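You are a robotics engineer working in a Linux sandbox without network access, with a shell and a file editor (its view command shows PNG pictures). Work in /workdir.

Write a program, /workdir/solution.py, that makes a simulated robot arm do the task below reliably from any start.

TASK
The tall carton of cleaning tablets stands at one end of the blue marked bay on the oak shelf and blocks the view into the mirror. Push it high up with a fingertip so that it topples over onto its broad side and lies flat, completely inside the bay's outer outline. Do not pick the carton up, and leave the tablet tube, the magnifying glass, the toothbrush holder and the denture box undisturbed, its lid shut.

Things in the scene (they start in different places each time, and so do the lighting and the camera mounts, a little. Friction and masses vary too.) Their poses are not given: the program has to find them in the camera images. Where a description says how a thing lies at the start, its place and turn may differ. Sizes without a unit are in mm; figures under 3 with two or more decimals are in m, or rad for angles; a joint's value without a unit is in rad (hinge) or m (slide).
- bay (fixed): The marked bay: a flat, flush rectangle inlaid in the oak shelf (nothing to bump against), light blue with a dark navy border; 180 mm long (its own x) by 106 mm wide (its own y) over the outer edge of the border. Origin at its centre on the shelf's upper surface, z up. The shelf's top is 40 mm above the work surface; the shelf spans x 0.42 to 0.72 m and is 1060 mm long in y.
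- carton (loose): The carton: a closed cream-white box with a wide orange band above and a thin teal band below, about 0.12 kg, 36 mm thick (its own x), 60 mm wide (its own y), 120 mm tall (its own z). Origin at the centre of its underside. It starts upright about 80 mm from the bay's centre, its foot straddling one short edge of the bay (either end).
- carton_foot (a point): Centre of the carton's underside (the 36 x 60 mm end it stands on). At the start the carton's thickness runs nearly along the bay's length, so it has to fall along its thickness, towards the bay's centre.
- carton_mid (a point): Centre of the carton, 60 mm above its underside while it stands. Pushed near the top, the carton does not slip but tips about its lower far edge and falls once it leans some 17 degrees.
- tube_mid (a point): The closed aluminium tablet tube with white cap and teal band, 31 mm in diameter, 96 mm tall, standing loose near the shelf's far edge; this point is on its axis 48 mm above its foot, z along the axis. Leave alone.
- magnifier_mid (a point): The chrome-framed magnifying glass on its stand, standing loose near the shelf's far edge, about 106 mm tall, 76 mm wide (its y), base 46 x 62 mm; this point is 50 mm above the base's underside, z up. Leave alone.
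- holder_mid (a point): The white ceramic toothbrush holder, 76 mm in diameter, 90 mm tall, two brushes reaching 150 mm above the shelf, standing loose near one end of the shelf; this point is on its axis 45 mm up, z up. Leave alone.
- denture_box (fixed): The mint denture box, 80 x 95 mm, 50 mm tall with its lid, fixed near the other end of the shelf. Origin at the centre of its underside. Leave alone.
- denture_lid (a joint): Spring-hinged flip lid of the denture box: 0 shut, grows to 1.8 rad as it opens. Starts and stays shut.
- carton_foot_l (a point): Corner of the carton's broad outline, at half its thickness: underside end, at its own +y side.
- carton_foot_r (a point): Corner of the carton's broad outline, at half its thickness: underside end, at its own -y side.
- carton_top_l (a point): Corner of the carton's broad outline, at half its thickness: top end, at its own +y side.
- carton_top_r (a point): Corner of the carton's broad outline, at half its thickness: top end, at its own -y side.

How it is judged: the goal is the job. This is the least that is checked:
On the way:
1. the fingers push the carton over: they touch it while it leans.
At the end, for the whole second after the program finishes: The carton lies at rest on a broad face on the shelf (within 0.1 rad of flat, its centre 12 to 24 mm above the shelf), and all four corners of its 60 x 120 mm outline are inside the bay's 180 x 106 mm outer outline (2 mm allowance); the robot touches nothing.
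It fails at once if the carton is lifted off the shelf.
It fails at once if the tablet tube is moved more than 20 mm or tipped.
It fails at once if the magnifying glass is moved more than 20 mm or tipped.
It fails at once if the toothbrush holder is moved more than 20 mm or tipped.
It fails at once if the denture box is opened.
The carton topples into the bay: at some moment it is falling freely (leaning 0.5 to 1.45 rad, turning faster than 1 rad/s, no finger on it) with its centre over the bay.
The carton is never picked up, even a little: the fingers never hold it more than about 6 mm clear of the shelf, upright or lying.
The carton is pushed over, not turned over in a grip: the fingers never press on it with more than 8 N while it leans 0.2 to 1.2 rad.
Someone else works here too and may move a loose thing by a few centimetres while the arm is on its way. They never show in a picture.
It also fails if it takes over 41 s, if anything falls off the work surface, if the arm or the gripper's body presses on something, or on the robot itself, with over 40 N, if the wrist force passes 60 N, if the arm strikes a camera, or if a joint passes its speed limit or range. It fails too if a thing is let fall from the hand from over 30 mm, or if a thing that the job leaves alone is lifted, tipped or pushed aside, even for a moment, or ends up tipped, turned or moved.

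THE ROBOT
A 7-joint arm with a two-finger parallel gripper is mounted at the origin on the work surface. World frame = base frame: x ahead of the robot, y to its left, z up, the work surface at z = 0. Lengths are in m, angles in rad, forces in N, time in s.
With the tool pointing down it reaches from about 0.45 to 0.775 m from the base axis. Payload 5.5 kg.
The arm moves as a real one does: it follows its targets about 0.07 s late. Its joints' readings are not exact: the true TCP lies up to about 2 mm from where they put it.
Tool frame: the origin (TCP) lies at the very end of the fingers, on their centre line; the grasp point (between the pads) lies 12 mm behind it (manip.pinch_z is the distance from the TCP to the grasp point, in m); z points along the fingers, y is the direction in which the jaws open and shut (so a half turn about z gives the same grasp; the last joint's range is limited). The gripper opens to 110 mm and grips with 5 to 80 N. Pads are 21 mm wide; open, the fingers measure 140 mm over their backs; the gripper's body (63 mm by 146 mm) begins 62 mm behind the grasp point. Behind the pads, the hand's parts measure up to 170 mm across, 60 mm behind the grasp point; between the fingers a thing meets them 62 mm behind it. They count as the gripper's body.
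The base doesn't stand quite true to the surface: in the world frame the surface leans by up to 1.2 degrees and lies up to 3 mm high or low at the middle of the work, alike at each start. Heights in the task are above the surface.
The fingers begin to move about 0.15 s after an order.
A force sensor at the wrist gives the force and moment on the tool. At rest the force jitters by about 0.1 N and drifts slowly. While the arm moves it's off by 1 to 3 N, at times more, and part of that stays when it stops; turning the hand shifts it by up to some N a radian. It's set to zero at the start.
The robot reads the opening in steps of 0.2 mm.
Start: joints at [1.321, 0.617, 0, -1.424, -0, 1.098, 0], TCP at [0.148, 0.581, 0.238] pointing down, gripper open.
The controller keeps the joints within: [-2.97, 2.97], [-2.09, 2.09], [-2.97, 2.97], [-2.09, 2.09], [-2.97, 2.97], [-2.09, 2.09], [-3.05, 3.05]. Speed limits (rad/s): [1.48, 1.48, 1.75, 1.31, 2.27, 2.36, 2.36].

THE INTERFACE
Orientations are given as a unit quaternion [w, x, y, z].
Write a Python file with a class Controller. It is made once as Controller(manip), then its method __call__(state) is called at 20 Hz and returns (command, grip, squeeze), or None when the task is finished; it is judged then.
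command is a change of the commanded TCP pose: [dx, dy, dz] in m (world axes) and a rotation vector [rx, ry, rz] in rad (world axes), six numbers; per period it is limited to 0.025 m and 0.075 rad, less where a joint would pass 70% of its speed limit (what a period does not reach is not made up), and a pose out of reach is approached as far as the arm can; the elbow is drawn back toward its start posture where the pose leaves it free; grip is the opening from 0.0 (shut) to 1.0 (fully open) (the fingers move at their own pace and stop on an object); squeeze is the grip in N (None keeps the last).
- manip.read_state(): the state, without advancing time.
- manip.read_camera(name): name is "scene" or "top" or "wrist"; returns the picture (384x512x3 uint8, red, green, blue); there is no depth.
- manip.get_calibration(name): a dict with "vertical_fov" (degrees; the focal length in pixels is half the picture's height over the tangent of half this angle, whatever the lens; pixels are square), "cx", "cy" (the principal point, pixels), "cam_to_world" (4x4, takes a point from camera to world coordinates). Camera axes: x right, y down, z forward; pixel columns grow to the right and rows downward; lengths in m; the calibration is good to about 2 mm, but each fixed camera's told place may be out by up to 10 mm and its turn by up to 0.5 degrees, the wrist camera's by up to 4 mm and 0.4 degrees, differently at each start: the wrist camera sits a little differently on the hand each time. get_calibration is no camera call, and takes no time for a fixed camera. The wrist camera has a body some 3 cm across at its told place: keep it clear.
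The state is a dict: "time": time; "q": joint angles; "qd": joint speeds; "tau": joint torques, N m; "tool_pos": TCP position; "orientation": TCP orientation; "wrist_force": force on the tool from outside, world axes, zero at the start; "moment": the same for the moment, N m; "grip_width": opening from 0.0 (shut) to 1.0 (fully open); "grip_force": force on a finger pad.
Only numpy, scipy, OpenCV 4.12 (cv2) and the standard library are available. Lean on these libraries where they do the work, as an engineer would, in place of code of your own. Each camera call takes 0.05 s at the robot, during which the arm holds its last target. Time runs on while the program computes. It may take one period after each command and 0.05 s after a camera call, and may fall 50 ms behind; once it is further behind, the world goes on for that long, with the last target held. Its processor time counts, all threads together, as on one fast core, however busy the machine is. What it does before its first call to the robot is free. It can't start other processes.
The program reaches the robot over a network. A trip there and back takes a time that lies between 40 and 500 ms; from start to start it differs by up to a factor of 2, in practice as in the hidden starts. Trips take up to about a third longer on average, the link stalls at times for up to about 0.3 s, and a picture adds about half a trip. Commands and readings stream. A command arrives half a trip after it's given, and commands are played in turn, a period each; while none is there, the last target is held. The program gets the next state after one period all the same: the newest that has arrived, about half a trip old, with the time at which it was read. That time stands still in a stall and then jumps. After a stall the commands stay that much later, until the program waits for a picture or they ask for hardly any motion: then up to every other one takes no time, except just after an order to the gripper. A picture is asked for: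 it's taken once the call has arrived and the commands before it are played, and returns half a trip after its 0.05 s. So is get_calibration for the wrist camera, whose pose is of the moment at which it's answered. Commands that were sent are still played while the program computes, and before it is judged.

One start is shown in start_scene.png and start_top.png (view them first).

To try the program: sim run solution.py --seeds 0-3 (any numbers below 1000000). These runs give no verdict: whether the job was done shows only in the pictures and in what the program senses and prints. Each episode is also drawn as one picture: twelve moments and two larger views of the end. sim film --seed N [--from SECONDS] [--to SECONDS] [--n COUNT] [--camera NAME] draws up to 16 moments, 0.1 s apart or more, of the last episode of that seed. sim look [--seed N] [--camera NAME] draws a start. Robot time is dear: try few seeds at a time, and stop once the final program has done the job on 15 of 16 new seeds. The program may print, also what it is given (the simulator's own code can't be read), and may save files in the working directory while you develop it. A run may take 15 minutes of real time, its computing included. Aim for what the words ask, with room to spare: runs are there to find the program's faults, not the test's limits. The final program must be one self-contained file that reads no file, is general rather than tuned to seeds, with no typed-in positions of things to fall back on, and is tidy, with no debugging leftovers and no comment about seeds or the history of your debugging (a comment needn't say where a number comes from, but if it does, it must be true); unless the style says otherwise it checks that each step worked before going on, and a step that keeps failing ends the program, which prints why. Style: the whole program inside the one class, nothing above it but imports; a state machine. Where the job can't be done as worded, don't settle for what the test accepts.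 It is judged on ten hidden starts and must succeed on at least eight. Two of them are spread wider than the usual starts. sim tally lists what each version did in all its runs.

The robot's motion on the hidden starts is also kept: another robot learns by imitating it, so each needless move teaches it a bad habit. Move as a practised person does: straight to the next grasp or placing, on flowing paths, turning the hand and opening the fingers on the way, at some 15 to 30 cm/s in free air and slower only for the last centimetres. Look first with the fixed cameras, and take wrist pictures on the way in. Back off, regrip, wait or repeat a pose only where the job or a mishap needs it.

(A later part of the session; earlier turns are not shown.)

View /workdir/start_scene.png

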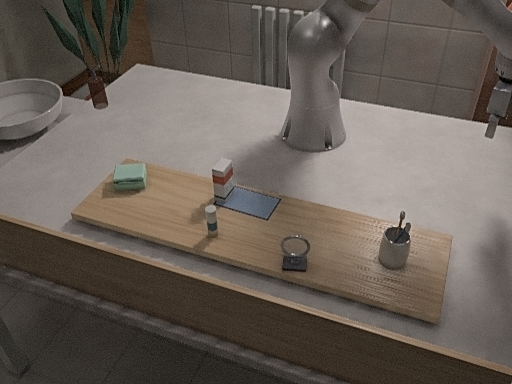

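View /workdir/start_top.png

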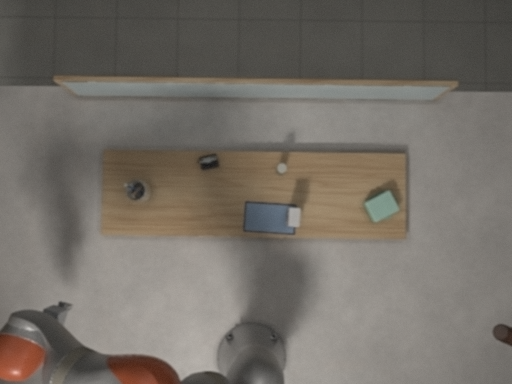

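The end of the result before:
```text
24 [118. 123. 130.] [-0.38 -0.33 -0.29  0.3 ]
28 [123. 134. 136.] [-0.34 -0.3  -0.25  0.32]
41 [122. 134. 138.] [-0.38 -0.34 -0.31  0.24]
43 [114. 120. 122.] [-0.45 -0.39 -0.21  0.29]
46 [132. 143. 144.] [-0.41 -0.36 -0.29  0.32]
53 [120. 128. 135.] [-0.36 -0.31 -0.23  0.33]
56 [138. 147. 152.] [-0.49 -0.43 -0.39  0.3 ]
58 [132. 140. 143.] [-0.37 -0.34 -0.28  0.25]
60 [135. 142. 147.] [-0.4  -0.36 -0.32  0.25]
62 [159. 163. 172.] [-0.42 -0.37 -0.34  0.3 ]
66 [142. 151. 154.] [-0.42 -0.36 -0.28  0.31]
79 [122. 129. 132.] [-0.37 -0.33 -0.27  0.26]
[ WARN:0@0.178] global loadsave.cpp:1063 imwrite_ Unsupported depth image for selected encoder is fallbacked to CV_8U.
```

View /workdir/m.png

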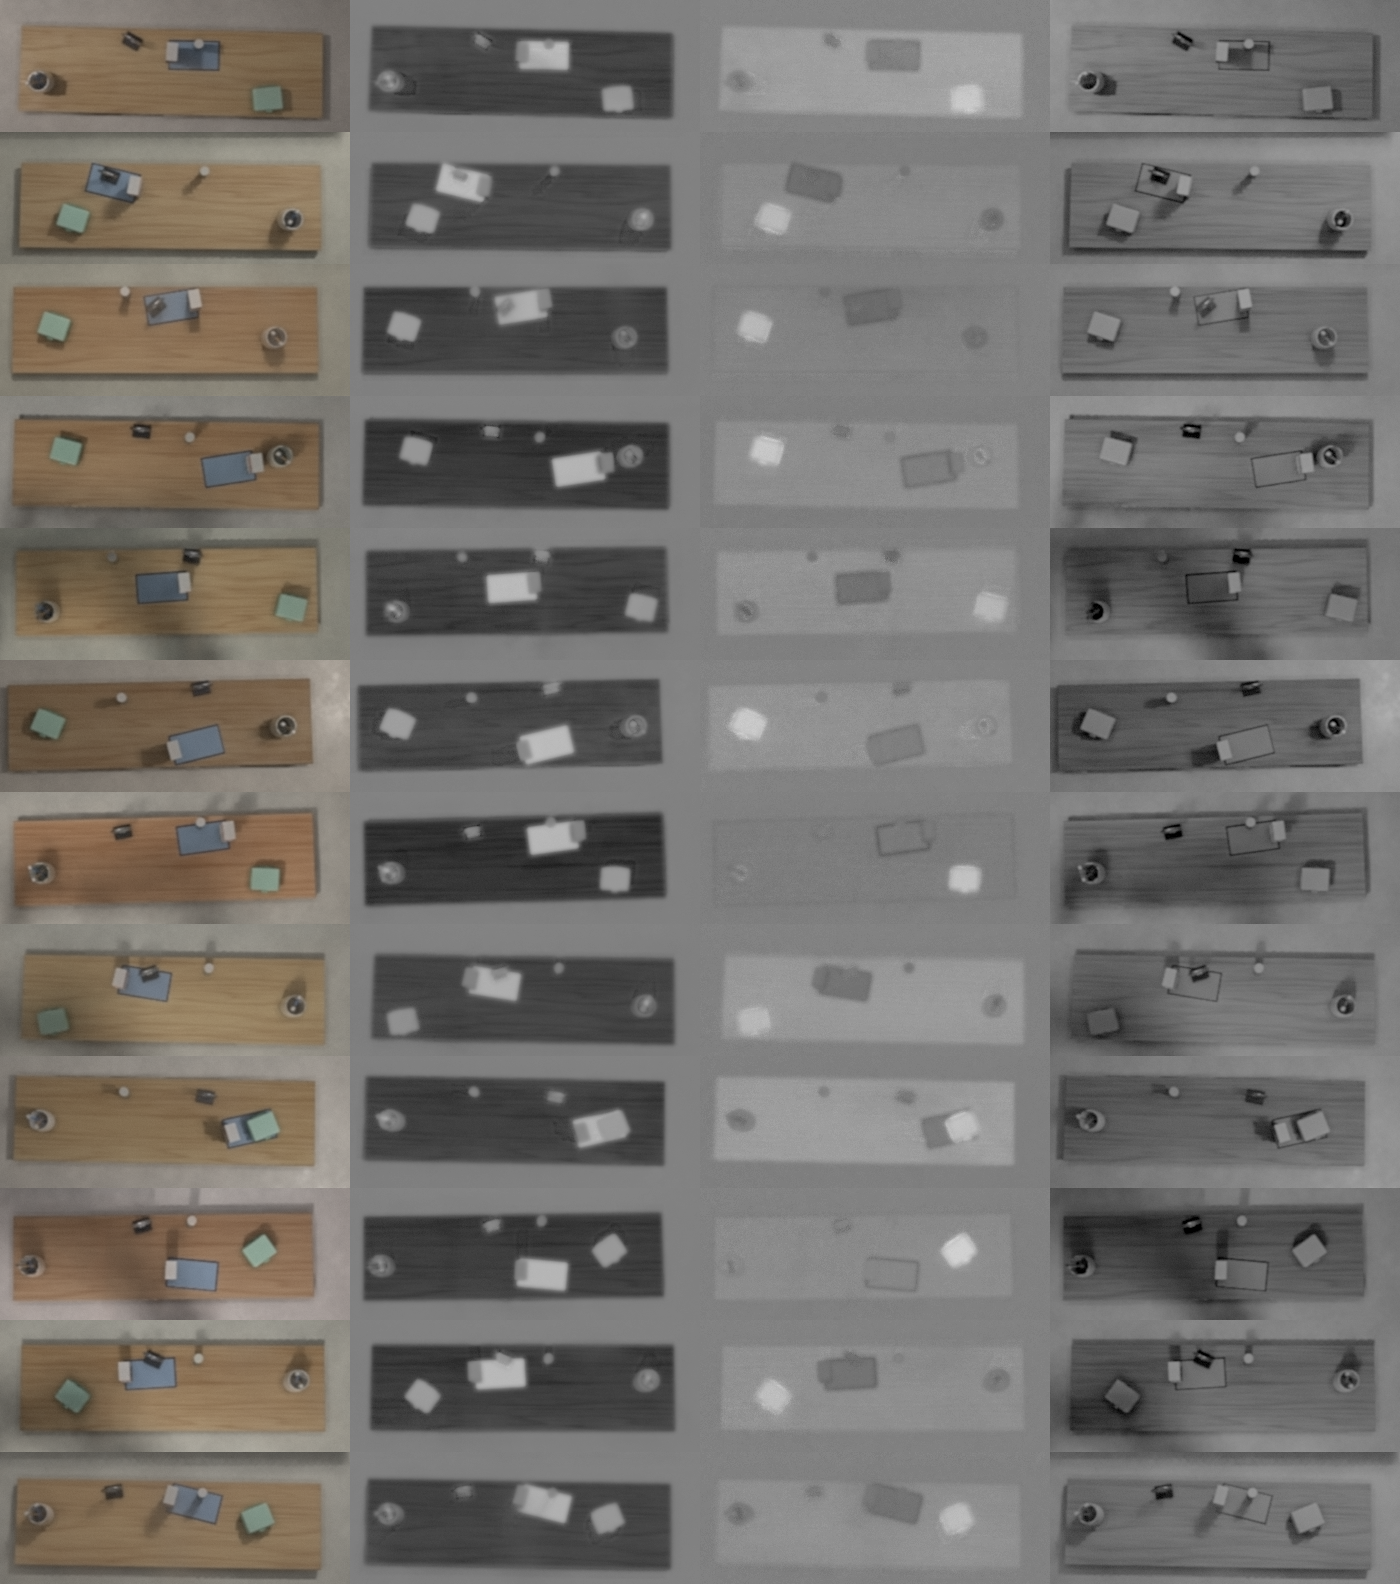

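```bash
cd /workdir; cat > explore.py <<'E'
import numpy as np, pickle, time, cv2
from scipy.spatial.transform import Rotation as Rot
def K(c):
    f=192/np.tan(np.radians(c['vertical_fov'])/2)
    return np.array([[f,0,c['cx']],[0,f,c['cy']],[0,0,1]])
def rectify(img,cal,z,centre,yaw,half,res):
    n=(np.array(half)/res).round().astype(int)
    c,s=np.cos(yaw),np.sin(yaw)
    A=np.array([[c*res,-s*res,0],[s*res,c*res,0],[0,0,z],[0,0,1.]])
    A[:2,2]=centre-A[:2,:2]@n
    H=K(cal)@np.linalg.inv(cal['cam_to_world'])[:3]@A
    return cv2.warpPerspective(img,H,tuple(2*n+1),flags=cv2.INTER_LINEAR|cv2.WARP_INVERSE_MAP),A
def match(m,cal,z,size,centre,half,yaws,res=.002,ring=.008):
    best=(-9,)
    n=(np.array(size)/2/res).round().astype(int); r=int(ring/res)
    T=np.zeros((2*(n[1]+r)+1,2*(n[0]+r)+1),np.float32); T[r:-r,r:-r]=1
    T=T/T.sum()-.5*(1-T)/(1-T).sum()
    for y in yaws:
        im,A=rectify(m,cal,z,centre,y,np.array(half)+np.array(size)/2+ring,res)
        _,v,_,p=cv2.minMaxLoc(cv2.matchTemplate(im,T.astype(np.float32),cv2.TM_CCORR))
        if v>best[0]: best=(v,(A@[p[0]+n[0]+r,p[1]+n[1]+r,1])[:2],y)
    return best
def top(img,cal):
    L=np.log(img.astype(np.float32)+4)
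    t,_=rectify(L,cal,0,np.array([.33,0]),0,(.06,.45),.01); L-=np.median(t.reshape(-1,3),0)
    br=L[...,2]-L[...,0]; g=L[...,1]-(L[...,0]+L[...,2])/2; v=L.mean(2)
    blue=np.clip((br+.1)/.3,0,1)*(g<.08)
    s,b,y=match(blue.astype(np.float32),cal,.04,(.18,.106),np.array([.57,0]),(.45,.2),np.pi/2+np.radians(np.arange(-30,31,3)),res=.004)
    s,b,y=match(blue.astype(np.float32),cal,.04,(.18,.106),b,(.01,.01),y+np.radians(np.arange(-3,3.1,1)))
    white=(np.clip(1-abs(br)/.2,0,1)*(g<.08)*np.clip(v+1,0,1.2)).astype(np.float32)
    d=np.array([np.cos(y),np.sin(y)])
    c=[match(white,cal,.16,(.036,.06),b-e*.08*d,(.025,.025),[y])+(e,) for e in (1,-1)]
    c=max(c,key=lambda a:a[0])
    return b,y+(0 if c[3]>0 else -np.pi),c[1],s,c[0]
class Controller:
    def __init__(s,m):
        s.m=m; s.g=s.run(); s.d={'pics':[],'log':[]}; s.grip=1.
    def pic(s,n,tag):
        a=s.m.read_state(); im=s.m.read_camera(n); b=s.m.read_state(); cal=s.m.get_calibration(n); c=s.m.read_state()
        s.d['pics'].append(dict(name=n,tag=tag,img=im,cal=cal,before=a,after=b,state=c)); print(tag,n,a['time'],b['time'],c['time'])
        return im,cal
    def go(s,f,T):
        n=int(T*20)
        for i in range(1,n+1):
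            u=i/n; u=u*u*(3-2*u); p,y=f(u)
            cmd=np.r_[p-s.p,0,0,y-s.y]; s.p,s.y=p,y
            yield cmd
    def line(s,p,T):
        p0=s.p.copy(); y=s.y
        yield from s.go(lambda u:(p0+u*(p-p0),y),T)
    def run(s):
        st=s.m.read_state(); s.p=st['tool_pos'].copy()
        R=Rot.from_quat(st['orientation'],scalar_first=True).as_matrix(); s.y=np.arctan2(-R[1,0],-R[0,0])
        s.pic('wrist','start'); s.pic('scene','start')
        b,y,c,s1,s2=top(*s.pic('top','start')); print(b,y,c,s1,s2); s.d['top']=(b,y,c)
        d=np.array([np.cos(y),np.sin(y)]); yaw=y-np.sign(y)*np.pi/2
        h=c-.065*d; s.grip=0.
        r0,a0,z0,y0=np.hypot(*s.p[:2]),np.arctan2(s.p[1],s.p[0]),s.p[2],s.y
        r1,a1=np.hypot(*h),np.arctan2(h[1],h[0])
        def f(u):
            r=r0+u*(r1-r0); a=a0+u*(a1-a0)
            return np.array([r*np.cos(a),r*np.sin(a),z0+u*(.215-z0)]),y0+u*(yaw-y0)
        yield from s.go(f,(a0-a1)*.57/.25)
        s.pic('wrist','hover')
        s.pic('scene','hover')
        yield from s.line(np.r_[h,.14],.8)
        s.pic('wrist','pre')
        yield from s.line(np.r_[c+.025*d,.14],1.5)
        s.pic('wrist','post')
        for i in range(10): yield np.zeros(6)
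        s.pic('wrist','end'); s.pic('scene','end')
        print(s.p, s.m.read_state()['tool_pos'])
        pickle.dump(s.d,open('data/e_%.3f_%.3f.pkl'%tuple(b),'wb'))
    def __call__(s,st):
        c=next(s.g,None)
        s.d['log'].append((st,s.p.copy()))
        return None if c is None else (c,s.grip,None)
E
cat > t2.py <<'E'
from explore import *
import glob
cal=pickle.load(open(glob.glob('data/probe*')[0],'rb'))['top'][1]
for i in range(80):
    t=time.time();b,y,c,s,s2=top(cv2.imread(f'looks/top_{i}.png')[...,::-1],cal)
    d=np.array([np.cos(y),np.sin(y)]);n=np.array([-d[1],d[0]])
    print(i,b.round(3),round(np.degrees(y)),round(1e3*(c-b)@d),round(1e3*(c-b)@n),round(s,2),round(s2,2),round(time.time()-t,2))
E
python3 t2.py
```

```text
0 [ 0.502 -0.049] 85 -72 -6 0.82 0.76 0.05
1 [ 0.552 -0.042] -77 -78 0 0.78 0.64 0.04
2 [0.605 0.007] 76 -74 2 0.78 0.79 0.06
3 [ 0.496 -0.246] -91 -88 -4 0.81 0.72 0.04
4 [0.581 0.109] 76 -74 0 0.81 0.73 0.06
5 [ 0.597 -0.105] -96 -80 -2 0.81 0.74 0.04
6 [ 0.482 -0.033] 85 -70 2 0.78 0.77 0.04
7 [ 0.52  -0.045] -100 -82 6 0.82 0.79 0.04
8 [0.501 0.14 ] 96 -76 0 0.82 0.64 0.04
9 [ 0.522 -0.082] -82 -78 6 0.82 0.72 0.04
10 [ 0.612 -0.129] 75 -74 -4 0.79 0.78 0.04
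11 [ 0.502 -0.054] 76 -76 6 0.81 0.68 0.04
12 [0.553 0.12 ] -101 -76 -4 0.81 0.84 0.04
13 [0.553 0.072] -97 -80 4 0.77 0.78 0.05
14 [ 0.686 -0.028] -81 -78 -4 0.74 0.81 0.05
15 [0.496 0.119] 74 -76 -6 0.76 0.76 0.04
16 [ 0.595 -0.18 ] -95 -84 -8 0.8 0.81 0.04
17 [0.522 0.037] 84 -80 0 0.8 0.81 0.04
18 [0.51  0.076] -105 -76 -2 0.82 0.55 0.04
19 [ 0.513 -0.039] -104 -82 2 0.83 0.68 0.04
20 [ 0.57 -0.01] -91 -78 -8 0.84 0.62 0.04
21 [0.591 0.059] 78 -80 6 0.81 0.74 0.04
22 [ 0.505 -0.25 ] -86 -88 6 0.83 0.69 0.04
23 [0.647 0.149] 77 -78 8 0.81 0.75 0.04
24 [ 0.618 -0.081] -92 -78 0 0.78 0.74 0.04
25 [ 0.601 -0.218] 87 -80 -2 0.75 0.85 0.04
26 [ 0.508 -0.157] 94 -70 2 0.76 0.79 0.04
27 [ 0.53  -0.152] -97 -76 2 0.78 0.8 0.04
28 [0.636 0.2  ] 75 -84 0 0.76 0.73 0.04
29 [0.483 0.013] 83 -80 -4 0.82 0.79 0.04
30 [ 0.458 -0.042] 94 -74 4 0.78 0.8 0.04
31 [ 0.578 -0.193] -93 -78 -8 0.76 0.8 0.04
32 [ 0.49  -0.016] -95 -76 6 0.79 0.76 0.04
33 [0.623 0.014] -99 -80 -6 0.84 0.82 0.04
34 [0.552 0.077] 92 -74 6 0.74 0.79 0.04
35 [ 0.596 -0.168] -78 -88 -8 0.81 0.75 0.04
36 [0.472 0.041] 85 -78 -2 0.77 0.79 0.04
37 [ 0.612 -0.072] -83 -82 2 0.81 0.72 0.04
38 [ 0.616 -0.118] 91 -72 -6 0.79 0.77 0.04
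39 [ 0.548 -0.074] -96 -78 4 0.82 0.71 0.04
40 [ 0.492 -0.022] -102 -76 8 0.8 0.72 0.04
41 [ 0.663 -0.006] 98 -74 0 0.67 0.8 0.04
42 [0.628 0.125] 93 -84 8 0.82 0.72 0.04
43 [ 0.551 -0.203] 97 -78 -4 0.8 0.88 0.03
44 [ 0.459 -0.112] 105 -80 4 0.78 0.83 0.04
45 [ 0.608 -0.071] 98 -76 4 0.81 0.67 0.04
46 [0.605 0.028] 92 -72 -4 0.81 0.71 0.04
47 [0.572 0.02 ] 78 -74 0 0.82 0.78 0.04
48 [ 0.648 -0.08 ] 93 -80 8 0.85 0.63 0.04
49 [ 0.46  -0.082] 93 -72 -8 0.78 0.74 0.04
50 [0.621 0.011] 102 -80 2 0.8 0.77 0.04
51 [ 0.499 -0.088] -100 -76 -4 0.83 0.74 0.05
52 [ 0.624 -0.073] -104 -76 6 0.79 0.74 0.05
53 [ 0.513 -0.09 ] -77 -86 0 0.84 0.68 0.05
54 [ 0.569 -0.14 ] -88 -84 -2 0.79 0.78 0.05
55 [ 0.546 -0.012] -99 -76 2 0.8 0.73 0.05
56 [ 0.651 -0.118] 97 -70 0 0.77 0.77 0.05
57 [ 0.543 -0.084] 85 -76 -2 0.81 0.77 0.05
58 [0.606 0.093] -100 -78 -4 0.78 0.69 0.05
59 [ 0.651 -0.089] -96 -82 -6 0.79 0.74 0.05
60 [ 0.552 -0.28 ] -79 -86 -2 0.38 0.68 0.05
61 [ 0.458 -0.062] -84 -80 10 0.82 0.7 0.05
62 [ 0.508 -0.072] -96 -76 4 0.8 0.73 0.04
63 [0.632 0.064] -90 -82 -6 0.8 0.79 0.05
64 [ 0.653 -0.17 ] -95 -80 -12 0.81 0.8 0.04
65 [0.579 0.061] -100 -76 -2 0.83 0.73 0.05
66 [0.626 0.073] -87 -80 2 0.8 0.78 0.04
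67 [ 0.467 -0.047] -97 -78 2 0.81 0.77 0.04
68 [0.555 0.095] 94 -74 2 0.82 0.73 0.04
69 [0.558 0.077] 96 -76 8 0.82 0.7 0.04
70 [ 0.497 -0.03 ] 102 -74 0 0.78 0.74 0.04
71 [0.518 0.037] 93 -80 -4 0.77 0.73 0.04
72 [ 0.49  -0.241] -103 -84 -2 0.75 0.77 0.04
73 [ 0.531 -0.151] -78 -84 -6 0.83 0.69 0.04
74 [0.453 0.062] -87 -80 2 0.8 0.75 0.04
75 [ 0.596 -0.154] 95 -70 4 0.79 0.8 0.04
76 [0.576 0.263] 95 -86 0 0.79 0.71 0.04
77 [ 0.612 -0.121] -97 -80 -4 0.81 0.77 0.04
78 [0.66 0.12] -81 -82 -2 0.81 0.8 0.04
79 [ 0.63  -0.084] -105 -86 -6 0.78 0.78 0.04
```

```bash
cd /workdir; sim run explore.py --seeds 0-3; ls data
```

```text
seed 0: ran (9.32 s)
  peaks (forces smoothed over 0.04 s; joint_speed as a share of its limit): {'wrist_N': 1.38, 'joint_speed': 0.39}
  printed:
    start wrist 0.0 0.1 0.1417
    start scene 0.1417 0.2667 0.2667
    start top 0.2667 0.425 0.425
    [ 0.59386577 -0.0809347 ] 1.3264502315156905 [ 0.57062561 -0.14934446] 0.8219426870346069 0.7833172678947449
    hover wrist 4.225 4.35 4.4
    hover scene 4.4 4.5333 4.5333
    pre wrist 5.3333 5.4667 5.525
    post wrist 7.0167 7.1417 7.2
    end wrist 7.7 7.8417 7.8833
    end scene 7.8833 8.0083 8.0083
    [ 0.57667366 -0.12508707  0.14      ] [ 0.57667231 -0.1251078   0.13999237]
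seed 1: ran (8.07 s)
  peaks (forces smoothed over 0.04 s; joint_speed as a share of its limit): {'wrist_N': 7.89, 'joint_speed': 0.36}
  printed:
    start wrist 0.0 0.1 0.15
    start scene 0.15 0.275 0.275
    start top 0.275 0.4 0.4
    [ 0.55227156 -0.04202026] -1.3439035240356338 [0.53427548 0.03592934] 0.7842984199523926 0.6309031844139099
    hover wrist 2.95 3.125 3.1583
    hover scene 3.1583 3.2917 3.2917
    pre wrist 4.0917 4.225 4.275
    post wrist 5.775 5.9 5.95
    end wrist 6.45 6.575 6.625
    end scene 6.625 6.75 6.75
    [0.53989925 0.01157009 0.14      ] [0.53991111 0.01156325 0.14000809]
seed 2: ran (9.67 s)
  peaks (forces smoothed over 0.04 s; joint_speed as a share of its limit): {'wrist_N': 1.75, 'joint_speed': 0.39}
  printed:
    start wrist 0.0 0.1333 0.2083
    start scene 0.2083 0.3833 0.3833
    start top 0.3833 0.5583 0.5583
    [ 0.62240415 -0.01318353] 1.361356816555577 [ 0.60310609 -0.0847348 ] 0.781641960144043 0.7840399146080017
    hover wrist 4.1 4.2917 4.375
    hover scene 4.375 4.55 4.55
    pre wrist 5.3417 5.525 5.6083
    post wrist 7.1167 7.3 7.3917
    end wrist 7.8917 8.075 8.1583
    end scene 8.1583 8.3417 8.3417
    [ 0.60830388 -0.06028111  0.14      ] [ 0.60832268 -0.06028774  0.14001261]
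seed 3: ran (9.01 s)
  peaks (forces smoothed over 0.04 s; joint_speed as a share of its limit): {'wrist_N': 1.32, 'joint_speed': 0.37}
  printed:
    start wrist 0.0 0.1 0.1417
    start scene 0.1417 0.2667 0.2667
    start top 0.2667 0.3917 0.3917
    [ 0.49324068 -0.25433122] -1.53588974175501 [ 0.49016953 -0.16638483] 0.8167919516563416 0.7128141522407532
    hover wrist 3.8417 3.9667 4.0167
    hover scene 4.0167 4.1417 4.1417
    pre wrist 4.9417 5.075 5.125
    post wrist 6.625 6.75 6.8
    end wrist 7.3 7.5167 7.5583
    end scene 7.5583 7.6833 7.6833
    [ 0.49104201 -0.1913696   0.14      ] [ 0.49104838 -0.19136844  0.13999861]
seed 0 drawn, picture: /workdir/pics/film_5_0.png
seed 1 drawn, picture: /workdir/pics/film_5_1.png
seed 2 drawn, picture: /workdir/pics/film_5_2.png
seed 3 drawn, picture: /workdir/pics/film_5_3.png
4 run
e_0.493_-0.254.pkl
e_0.552_-0.042.pkl
e_0.594_-0.081.pkl
e_0.622_-0.013.pkl
probe_1799213167.pkl
```

```bash
cd /workdir; python3 -c "
import pickle,glob,cv2,numpy as np
rows=[]
for f in ['0.594_-0.081','0.552_-0.042','0.622_-0.013','0.493_-0.254']:
    d=pickle.load(open(f'data/e_{f}.pkl','rb'))
    rows.append(np.hstack([p['img'][...,::-1] for p in d['pics'] if p['name']=='wrist' and p['tag']!='start']))
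cv2.imwrite('m.png',np.vstack(rows))"
```

View /workdir/m.png

View /workdir/pics/film_5_1.png

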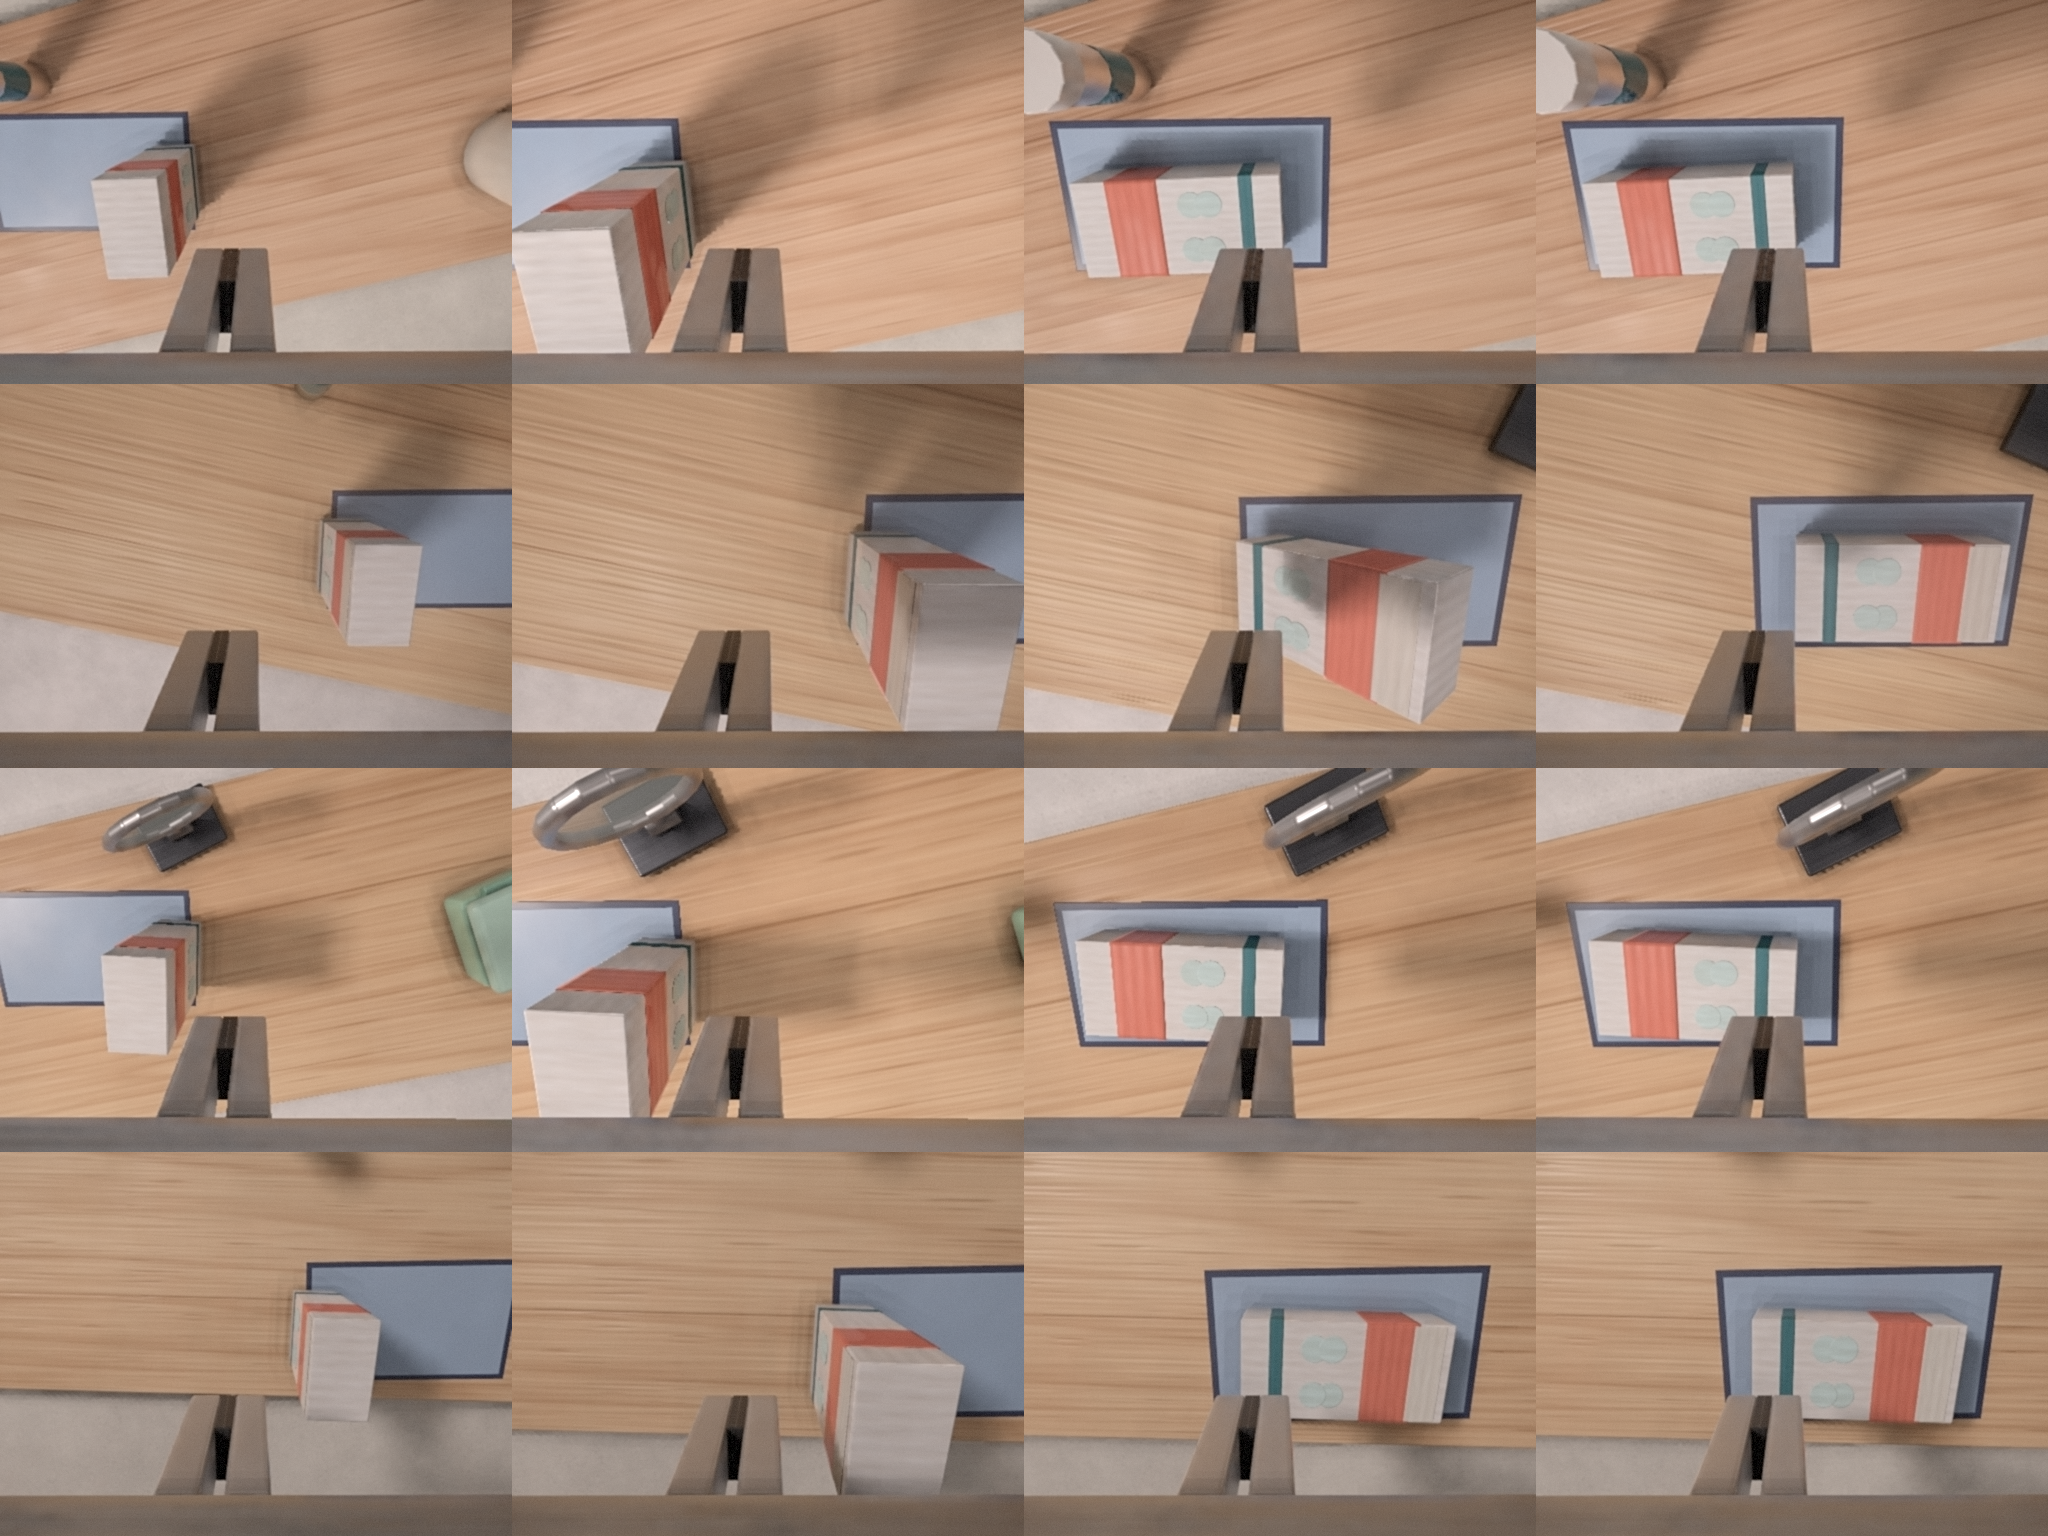

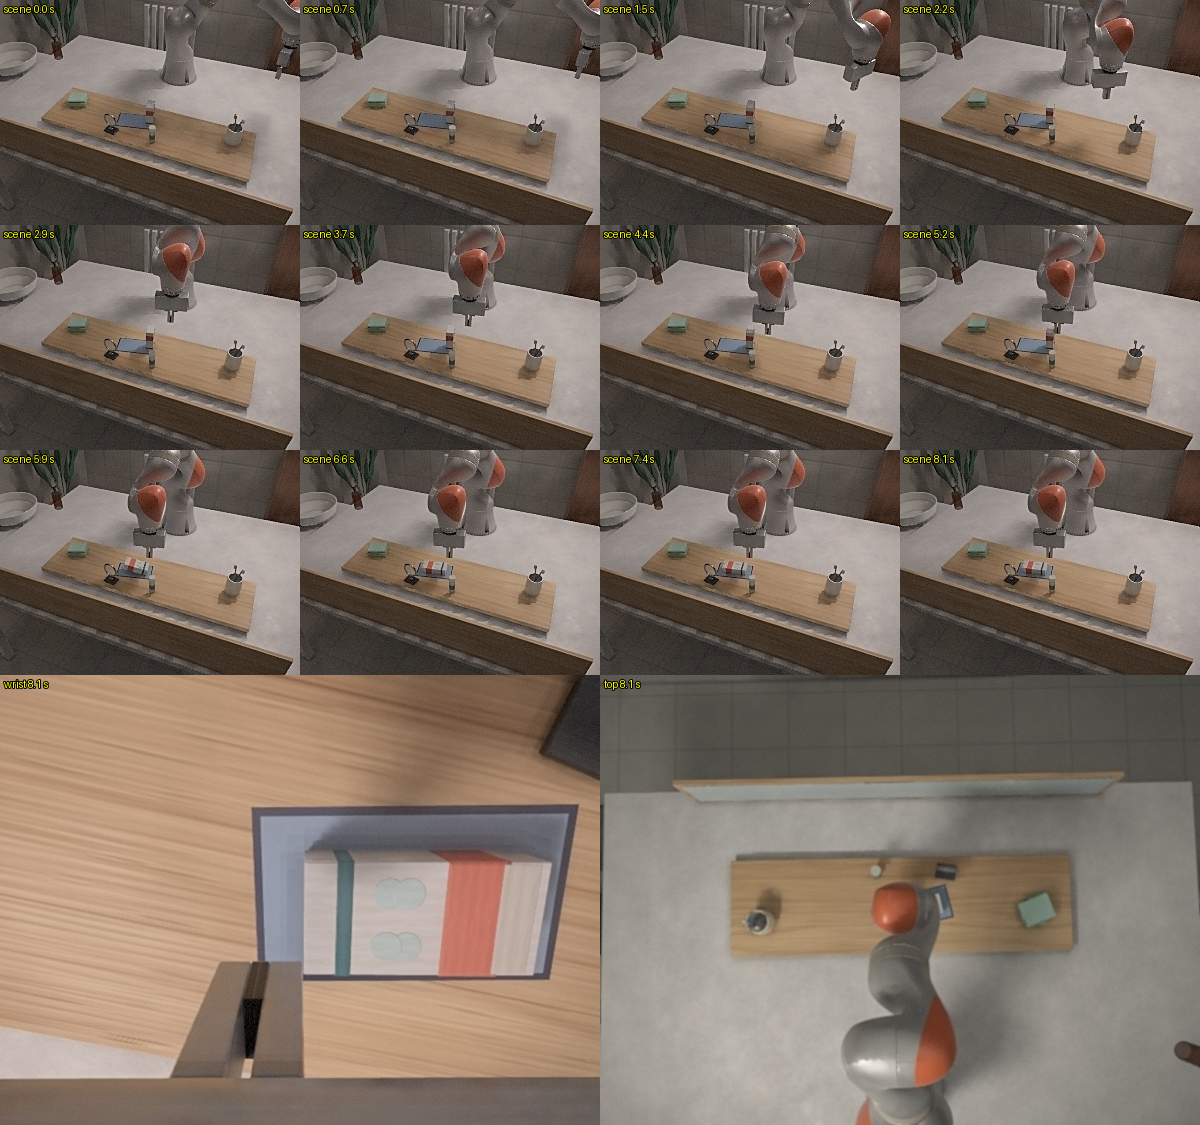

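```bash
cd /workdir; python3 -c "
import pickle,glob,cv2,numpy as np
np.set_printoptions(precision=3,suppress=True,linewidth=200)
d=pickle.load(open(f'data/e_0.552_-0.042.pkl','rb'))
for st,p in d['log']: print(round(st['time'],3),p,st['tool_pos'],st['wrist_force'],round(st['grip_width'],3),round(st['grip_force'],1))
from scipy.spatial.transform import Rotation as Rot
for p in d['pics']:
  if p['name']=='wrist':
    s=p['state'];T=np.eye(4);T[:3,:3]=Rot.from_quat(s['orientation'],scalar_first=True).as_matrix();T[:3,3]=s['tool_pos']
    X=np.linalg.inv(T)@p['cal']['cam_to_world'];print(p['tag'],X[:3,3]*1000,Rot.from_matrix(X[:3,:3]).as_rotvec(degrees=True),p['after']['tool_pos']*1000-s['tool_pos']*1000)
"
```

```text
0.0 [0.149 0.581 0.237] [0.148 0.581 0.238] [0. 0. 0.] 1.0 0.0
0.45 [0.151 0.58  0.237] [0.148 0.581 0.238] [-0.003 -0.027  0.232] 1.0 0.0
0.508 [0.155 0.579 0.237] [0.148 0.581 0.238] [-0.526  0.508  0.284] 1.0 0.0
0.55 [0.159 0.577 0.237] [0.149 0.581 0.237] [-1.405  0.725  0.417] 1.0 0.0
0.6 [0.165 0.575 0.237] [0.151 0.58  0.237] [-1.511  0.665  0.043] 1.0 0.0
0.65 [0.173 0.572 0.237] [0.154 0.579 0.237] [-1.454  0.888 -0.369] 0.917 0.0
0.7 [0.181 0.568 0.236] [0.158 0.578 0.237] [-1.368  0.76  -0.554] 0.765 0.0
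0.75 [0.19  0.564 0.236] [0.164 0.575 0.237] [-0.739  0.967 -0.931] 0.588 0.0
0.8 [0.2   0.56  0.236] [0.17  0.573 0.237] [-2.011  0.641  0.144] 0.402 0.0
0.85 [0.211 0.554 0.235] [0.178 0.57  0.236] [-1.754  0.535 -0.087] 0.214 0.0
0.9 [0.222 0.548 0.235] [0.186 0.566 0.236] [-1.211  0.915 -0.06 ] 0.076 0.0
0.95 [0.234 0.542 0.234] [0.196 0.561 0.236] [-0.94   0.843 -0.007] 0.026 0.0
1.0 [0.247 0.534 0.234] [0.207 0.556 0.235] [-1.02   0.464  0.855] 0.01 0.0
1.05 [0.26  0.526 0.233] [0.218 0.551 0.235] [-1.532  0.585  0.638] 0.005 0.0
1.1 [0.273 0.517 0.233] [0.23  0.544 0.235] [-1.655  0.817 -0.102] 0.005 0.0
1.15 [0.287 0.508 0.232] [0.242 0.537 0.234] [-1.549  0.437 -0.938] 0.005 0.0
1.2 [0.301 0.498 0.232] [0.255 0.529 0.234] [-0.698  0.884 -0.363] 0.005 0.0
1.25 [0.314 0.487 0.231] [0.268 0.521 0.233] [-0.507  0.815  0.228] 0.005 0.0
1.3 [0.328 0.476 0.23 ] [0.282 0.512 0.232] [-0.836  0.759  1.089] 0.005 0.0
1.35 [0.342 0.463 0.23 ] [0.295 0.502 0.232] [-0.479  0.745  0.364] 0.005 0.0
1.4 [0.355 0.451 0.229] [0.309 0.491 0.231] [ 0.259  1.075 -0.261] 0.005 0.0
1.45 [0.368 0.437 0.229] [0.323 0.48  0.231] [ 0.82   1.498 -0.457] 0.005 0.0
1.467 [0.381 0.423 0.228] [0.328 0.476 0.23 ] [ 0.296  1.46  -0.737] 0.005 0.0
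1.55 [0.394 0.409 0.227] [0.35  0.456 0.229] [10.209 -8.848 -0.411] 0.005 0.0
1.6 [0.405 0.394 0.227] [0.358 0.448 0.229] [-5.829  6.287 -0.496] 0.005 0.0
1.65 [0.417 0.379 0.226] [0.368 0.438 0.229] [-2.852  3.956 -0.217] 0.005 0.0
1.7 [0.428 0.364 0.225] [0.38  0.424 0.228] [-0.901  0.344 -0.394] 0.005 0.0
1.75 [0.438 0.348 0.225] [0.393 0.41  0.227] [-0.219  0.781 -0.433] 0.005 0.0
1.8 [0.447 0.332 0.224] [0.405 0.395 0.227] [-0.485  1.065  1.04 ] 0.005 0.0
1.85 [0.456 0.317 0.223] [0.416 0.38  0.226] [0.642 0.834 1.9  ] 0.005 0.0
1.9 [0.464 0.301 0.223] [0.427 0.365 0.225] [0.565 0.705 0.822] 0.005 0.0
1.95 [0.472 0.285 0.222] [0.437 0.349 0.225] [ 1.148  0.887 -0.538] 0.005 0.0
2.0 [0.479 0.269 0.221] [0.447 0.333 0.224] [ 0.223  0.355 -0.476] 0.005 0.0
2.05 [0.485 0.254 0.221] [0.456 0.317 0.223] [0.123 0.386 0.246] 0.005 0.0
2.1 [0.491 0.239 0.22 ] [0.464 0.301 0.223] [0.199 0.28  0.065] 0.005 0.0
2.15 [0.495 0.224 0.22 ] [0.472 0.286 0.222] [ 0.373  1.104 -0.33 ] 0.005 0.0
2.2 [0.5   0.21  0.219] [0.479 0.27  0.221] [ 0.84   0.549 -0.859] 0.005 0.0
2.25 [0.504 0.196 0.219] [0.485 0.255 0.221] [ 1.178  0.202 -0.481] 0.005 0.0
2.3 [0.507 0.183 0.218] [0.49 0.24 0.22] [0.995 0.115 0.169] 0.005 0.0
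2.35 [0.51  0.171 0.218] [0.495 0.225 0.22 ] [0.133 0.003 0.402] 0.005 0.0
2.4 [0.512 0.16  0.217] [0.5   0.211 0.219] [ 0.153 -0.936  0.879] 0.005 0.0
2.45 [0.514 0.149 0.217] [0.503 0.197 0.219] [-0.115 -1.119  0.197] 0.005 0.0
2.5 [0.515 0.139 0.216] [0.507 0.184 0.218] [ 0.341 -0.063  0.093] 0.005 0.0
2.558 [0.517 0.13  0.216] [0.51  0.17  0.218] [-0.142  0.239 -0.736] 0.005 0.0
2.6 [0.518 0.122 0.216] [0.512 0.16  0.217] [-0.536 -0.177  0.149] 0.005 0.0
2.65 [0.518 0.115 0.216] [0.514 0.149 0.217] [-0.043 -0.411  0.57 ] 0.005 0.0
2.7 [0.519 0.11  0.215] [0.515 0.14  0.217] [-0.338 -1.172  0.548] 0.005 0.0
2.75 [0.519 0.105 0.215] [0.516 0.131 0.216] [-0.241 -1.028  0.692] 0.005 0.0
2.8 [0.519 0.102 0.215] [0.518 0.123 0.216] [-0.439 -0.948  0.652] 0.005 0.0
2.85 [0.52  0.1   0.215] [0.518 0.116 0.216] [-0.106 -0.987  0.088] 0.005 0.0
2.9 [0.52  0.099 0.215] [0.519 0.11  0.215] [-0.843 -0.595 -0.172] 0.005 0.0
2.95 [0.52  0.099 0.214] [0.519 0.106 0.215] [-0.991 -1.183 -0.02 ] 0.005 0.0
3.342 [0.52  0.099 0.212] [0.52  0.099 0.215] [-0.59   0.387 -0.124] 0.005 0.0
3.392 [0.52  0.099 0.208] [0.52  0.099 0.215] [-0.68   0.296  0.651] 0.005 0.0
3.442 [0.52  0.099 0.203] [0.52  0.099 0.214] [-0.594 -0.003  1.809] 0.005 0.0
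3.492 [0.52  0.099 0.198] [0.52  0.099 0.212] [-0.46  -0.086  1.133] 0.005 0.0
3.542 [0.52  0.099 0.191] [0.52  0.099 0.209] [-1.032  0.004  0.753] 0.005 0.0
3.592 [0.52  0.099 0.184] [0.52  0.099 0.204] [-0.723  0.092  0.356] 0.005 0.0
3.642 [0.52  0.099 0.177] [0.52  0.099 0.199] [-0.116 -0.064  0.144] 0.005 0.0
3.692 [0.52  0.099 0.171] [0.52  0.099 0.193] [-1.001 -0.243  0.21 ] 0.005 0.0
3.742 [0.52  0.099 0.164] [0.52  0.099 0.186] [-0.168  0.217  0.431] 0.005 0.0
3.792 [0.52  0.099 0.157] [0.52  0.099 0.179] [-0.237  0.198  0.215] 0.005 0.0
3.842 [0.52  0.099 0.152] [0.52  0.099 0.172] [-0.934  0.259 -0.166] 0.005 0.0
3.892 [0.52  0.099 0.147] [0.52  0.099 0.166] [-0.772 -0.184  0.289] 0.005 0.0
3.942 [0.52  0.099 0.143] [0.52  0.099 0.16 ] [-1.067 -0.208 -1.401] 0.005 0.0
3.992 [0.52  0.099 0.141] [0.52  0.099 0.154] [-1.176  0.138 -0.885] 0.005 0.0
4.042 [0.52  0.099 0.14 ] [0.52  0.099 0.149] [-0.791  0.473 -0.963] 0.005 0.0
4.092 [0.52  0.099 0.14 ] [0.52  0.099 0.145] [-0.629  0.183 -1.747] 0.005 0.0
4.325 [0.52  0.098 0.14 ] [0.52  0.099 0.14 ] [-0.695  0.038 -0.051] 0.005 0.0
4.375 [0.52  0.097 0.14 ] [0.52  0.099 0.14 ] [-0.661  0.544  0.072] 0.005 0.0
4.425 [0.521 0.095 0.14 ] [0.52  0.099 0.14 ] [-0.758  0.193  0.138] 0.005 0.0
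4.475 [0.521 0.093 0.14 ] [0.52  0.098 0.14 ] [-0.83   0.571  0.108] 0.005 0.0
4.525 [0.522 0.09  0.14 ] [0.52  0.097 0.14 ] [-0.305  0.821  0.003] 0.005 0.0
4.575 [0.522 0.087 0.14 ] [0.52  0.096 0.14 ] [-0.265  0.613  0.244] 0.005 0.0
4.625 [0.523 0.084 0.14 ] [0.521 0.094 0.14 ] [-0.365  0.412  0.115] 0.005 0.0
4.675 [0.524 0.08  0.14 ] [0.522 0.091 0.14 ] [-0.688  0.149 -0.189] 0.005 0.0
4.733 [0.525 0.077 0.14 ] [0.522 0.088 0.14 ] [-0.525  0.484  0.26 ] 0.005 0.0
4.775 [0.526 0.073 0.14 ] [0.523 0.085 0.14 ] [-0.624  0.485  0.296] 0.005 0.0
4.825 [0.527 0.068 0.14 ] [0.524 0.082 0.14 ] [-0.561  0.683 -0.164] 0.005 0.0
4.875 [0.528 0.064 0.14 ] [0.525 0.078 0.14 ] [-0.453  0.43   0.245] 0.005 0.0
4.925 [0.529 0.06  0.14 ] [0.525 0.074 0.14 ] [-0.893  0.384 -0.337] 0.005 0.0
4.975 [0.53  0.055 0.14 ] [0.526 0.07  0.14 ] [-0.818 -0.033  0.29 ] 0.005 0.0
5.025 [0.531 0.051 0.14 ] [0.527 0.066 0.14 ] [-0.732  0.088  0.064] 0.005 0.0
5.075 [0.532 0.047 0.14 ] [0.528 0.061 0.14 ] [-0.955  0.358 -0.118] 0.005 0.0
5.125 [0.533 0.042 0.14 ] [0.529 0.057 0.14 ] [-0.388 -0.042  0.35 ] 0.005 0.0
5.175 [0.534 0.038 0.14 ] [0.53  0.053 0.14 ] [-0.793 -0.142  0.119] 0.005 0.0
5.225 [0.535 0.034 0.14 ] [0.531 0.048 0.14 ] [-0.882  0.828  0.211] 0.005 0.0
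5.275 [0.536 0.031 0.14 ] [0.532 0.044 0.14 ] [-0.344  0.084  0.188] 0.005 0.1
5.325 [0.536 0.027 0.14 ] [0.533 0.04  0.14 ] [-1.103  0.045  0.494] 0.005 0.1
5.383 [0.537 0.024 0.14 ] [0.534 0.035 0.14 ] [-0.839 -0.151 -0.132] 0.005 0.1
5.425 [0.538 0.021 0.14 ] [0.535 0.032 0.14 ] [-0.68  -0.224 -0.296] 0.005 0.1
5.475 [0.538 0.018 0.14 ] [0.536 0.028 0.14 ] [-0.726 -0.108 -0.075] 0.005 0.0
5.525 [0.539 0.016 0.14 ] [0.537 0.025 0.14 ] [-0.235 -0.266  0.275] 0.005 0.0
5.575 [0.539 0.014 0.14 ] [0.538 0.022 0.14 ] [-0.299 -0.314 -0.005] 0.005 0.0
5.625 [0.54  0.013 0.14 ] [0.538 0.019 0.14 ] [-0.837 -0.135 -0.001] 0.005 0.0
5.675 [0.54  0.012 0.14 ] [0.539 0.017 0.14 ] [-0.384 -0.106 -0.035] 0.005 0.0
5.725 [0.54  0.012 0.14 ] [0.539 0.015 0.14 ] [-0.651 -0.316 -0.008] 0.005 0.0
5.775 [0.54  0.012 0.14 ] [0.54  0.013 0.14 ] [-0.716 -0.223  0.028] 0.005 0.0
6.0 [0.54  0.012 0.14 ] [0.54  0.012 0.14 ] [-1.111 -0.002  0.119] 0.005 0.0
6.05 [0.54  0.012 0.14 ] [0.54  0.012 0.14 ] [-0.698  0.384 -0.095] 0.005 0.0
6.1 [0.54  0.012 0.14 ] [0.54  0.012 0.14 ] [-0.873  0.184  0.251] 0.005 0.0
6.158 [0.54  0.012 0.14 ] [0.54  0.012 0.14 ] [-0.546  0.058 -0.075] 0.005 0.0
6.2 [0.54  0.012 0.14 ] [0.54  0.012 0.14 ] [-0.798  0.276  0.106] 0.005 0.0
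6.25 [0.54  0.012 0.14 ] [0.54  0.012 0.14 ] [-0.803  0.239  0.033] 0.005 0.0
6.3 [0.54  0.012 0.14 ] [0.54  0.012 0.14 ] [-0.712  0.07  -0.003] 0.005 0.0
6.35 [0.54  0.012 0.14 ] [0.54  0.012 0.14 ] [-0.76  -0.022 -0.198] 0.005 0.0
6.4 [0.54  0.012 0.14 ] [0.54  0.012 0.14 ] [-0.812  0.033  0.079] 0.005 0.0
start [ -70.813  -11.414 -137.494] [-12.785  12.802 -89.331] [0.002 0.005 0.006]
hover [ -70.81   -11.408 -137.489] [-12.785  12.804 -89.333] [-0.008  0.022 -0.002]
pre [ -70.812  -11.403 -137.499] [-12.784  12.803 -89.333] [-0.067  0.027  0.063]
post [ -70.809  -11.409 -137.495] [-12.785  12.803 -89.332] [-0.013  0.058  0.008]
end [ -70.811  -11.414 -137.496] [-12.784  12.803 -89.333] [0.002 0.012 0.004]
```

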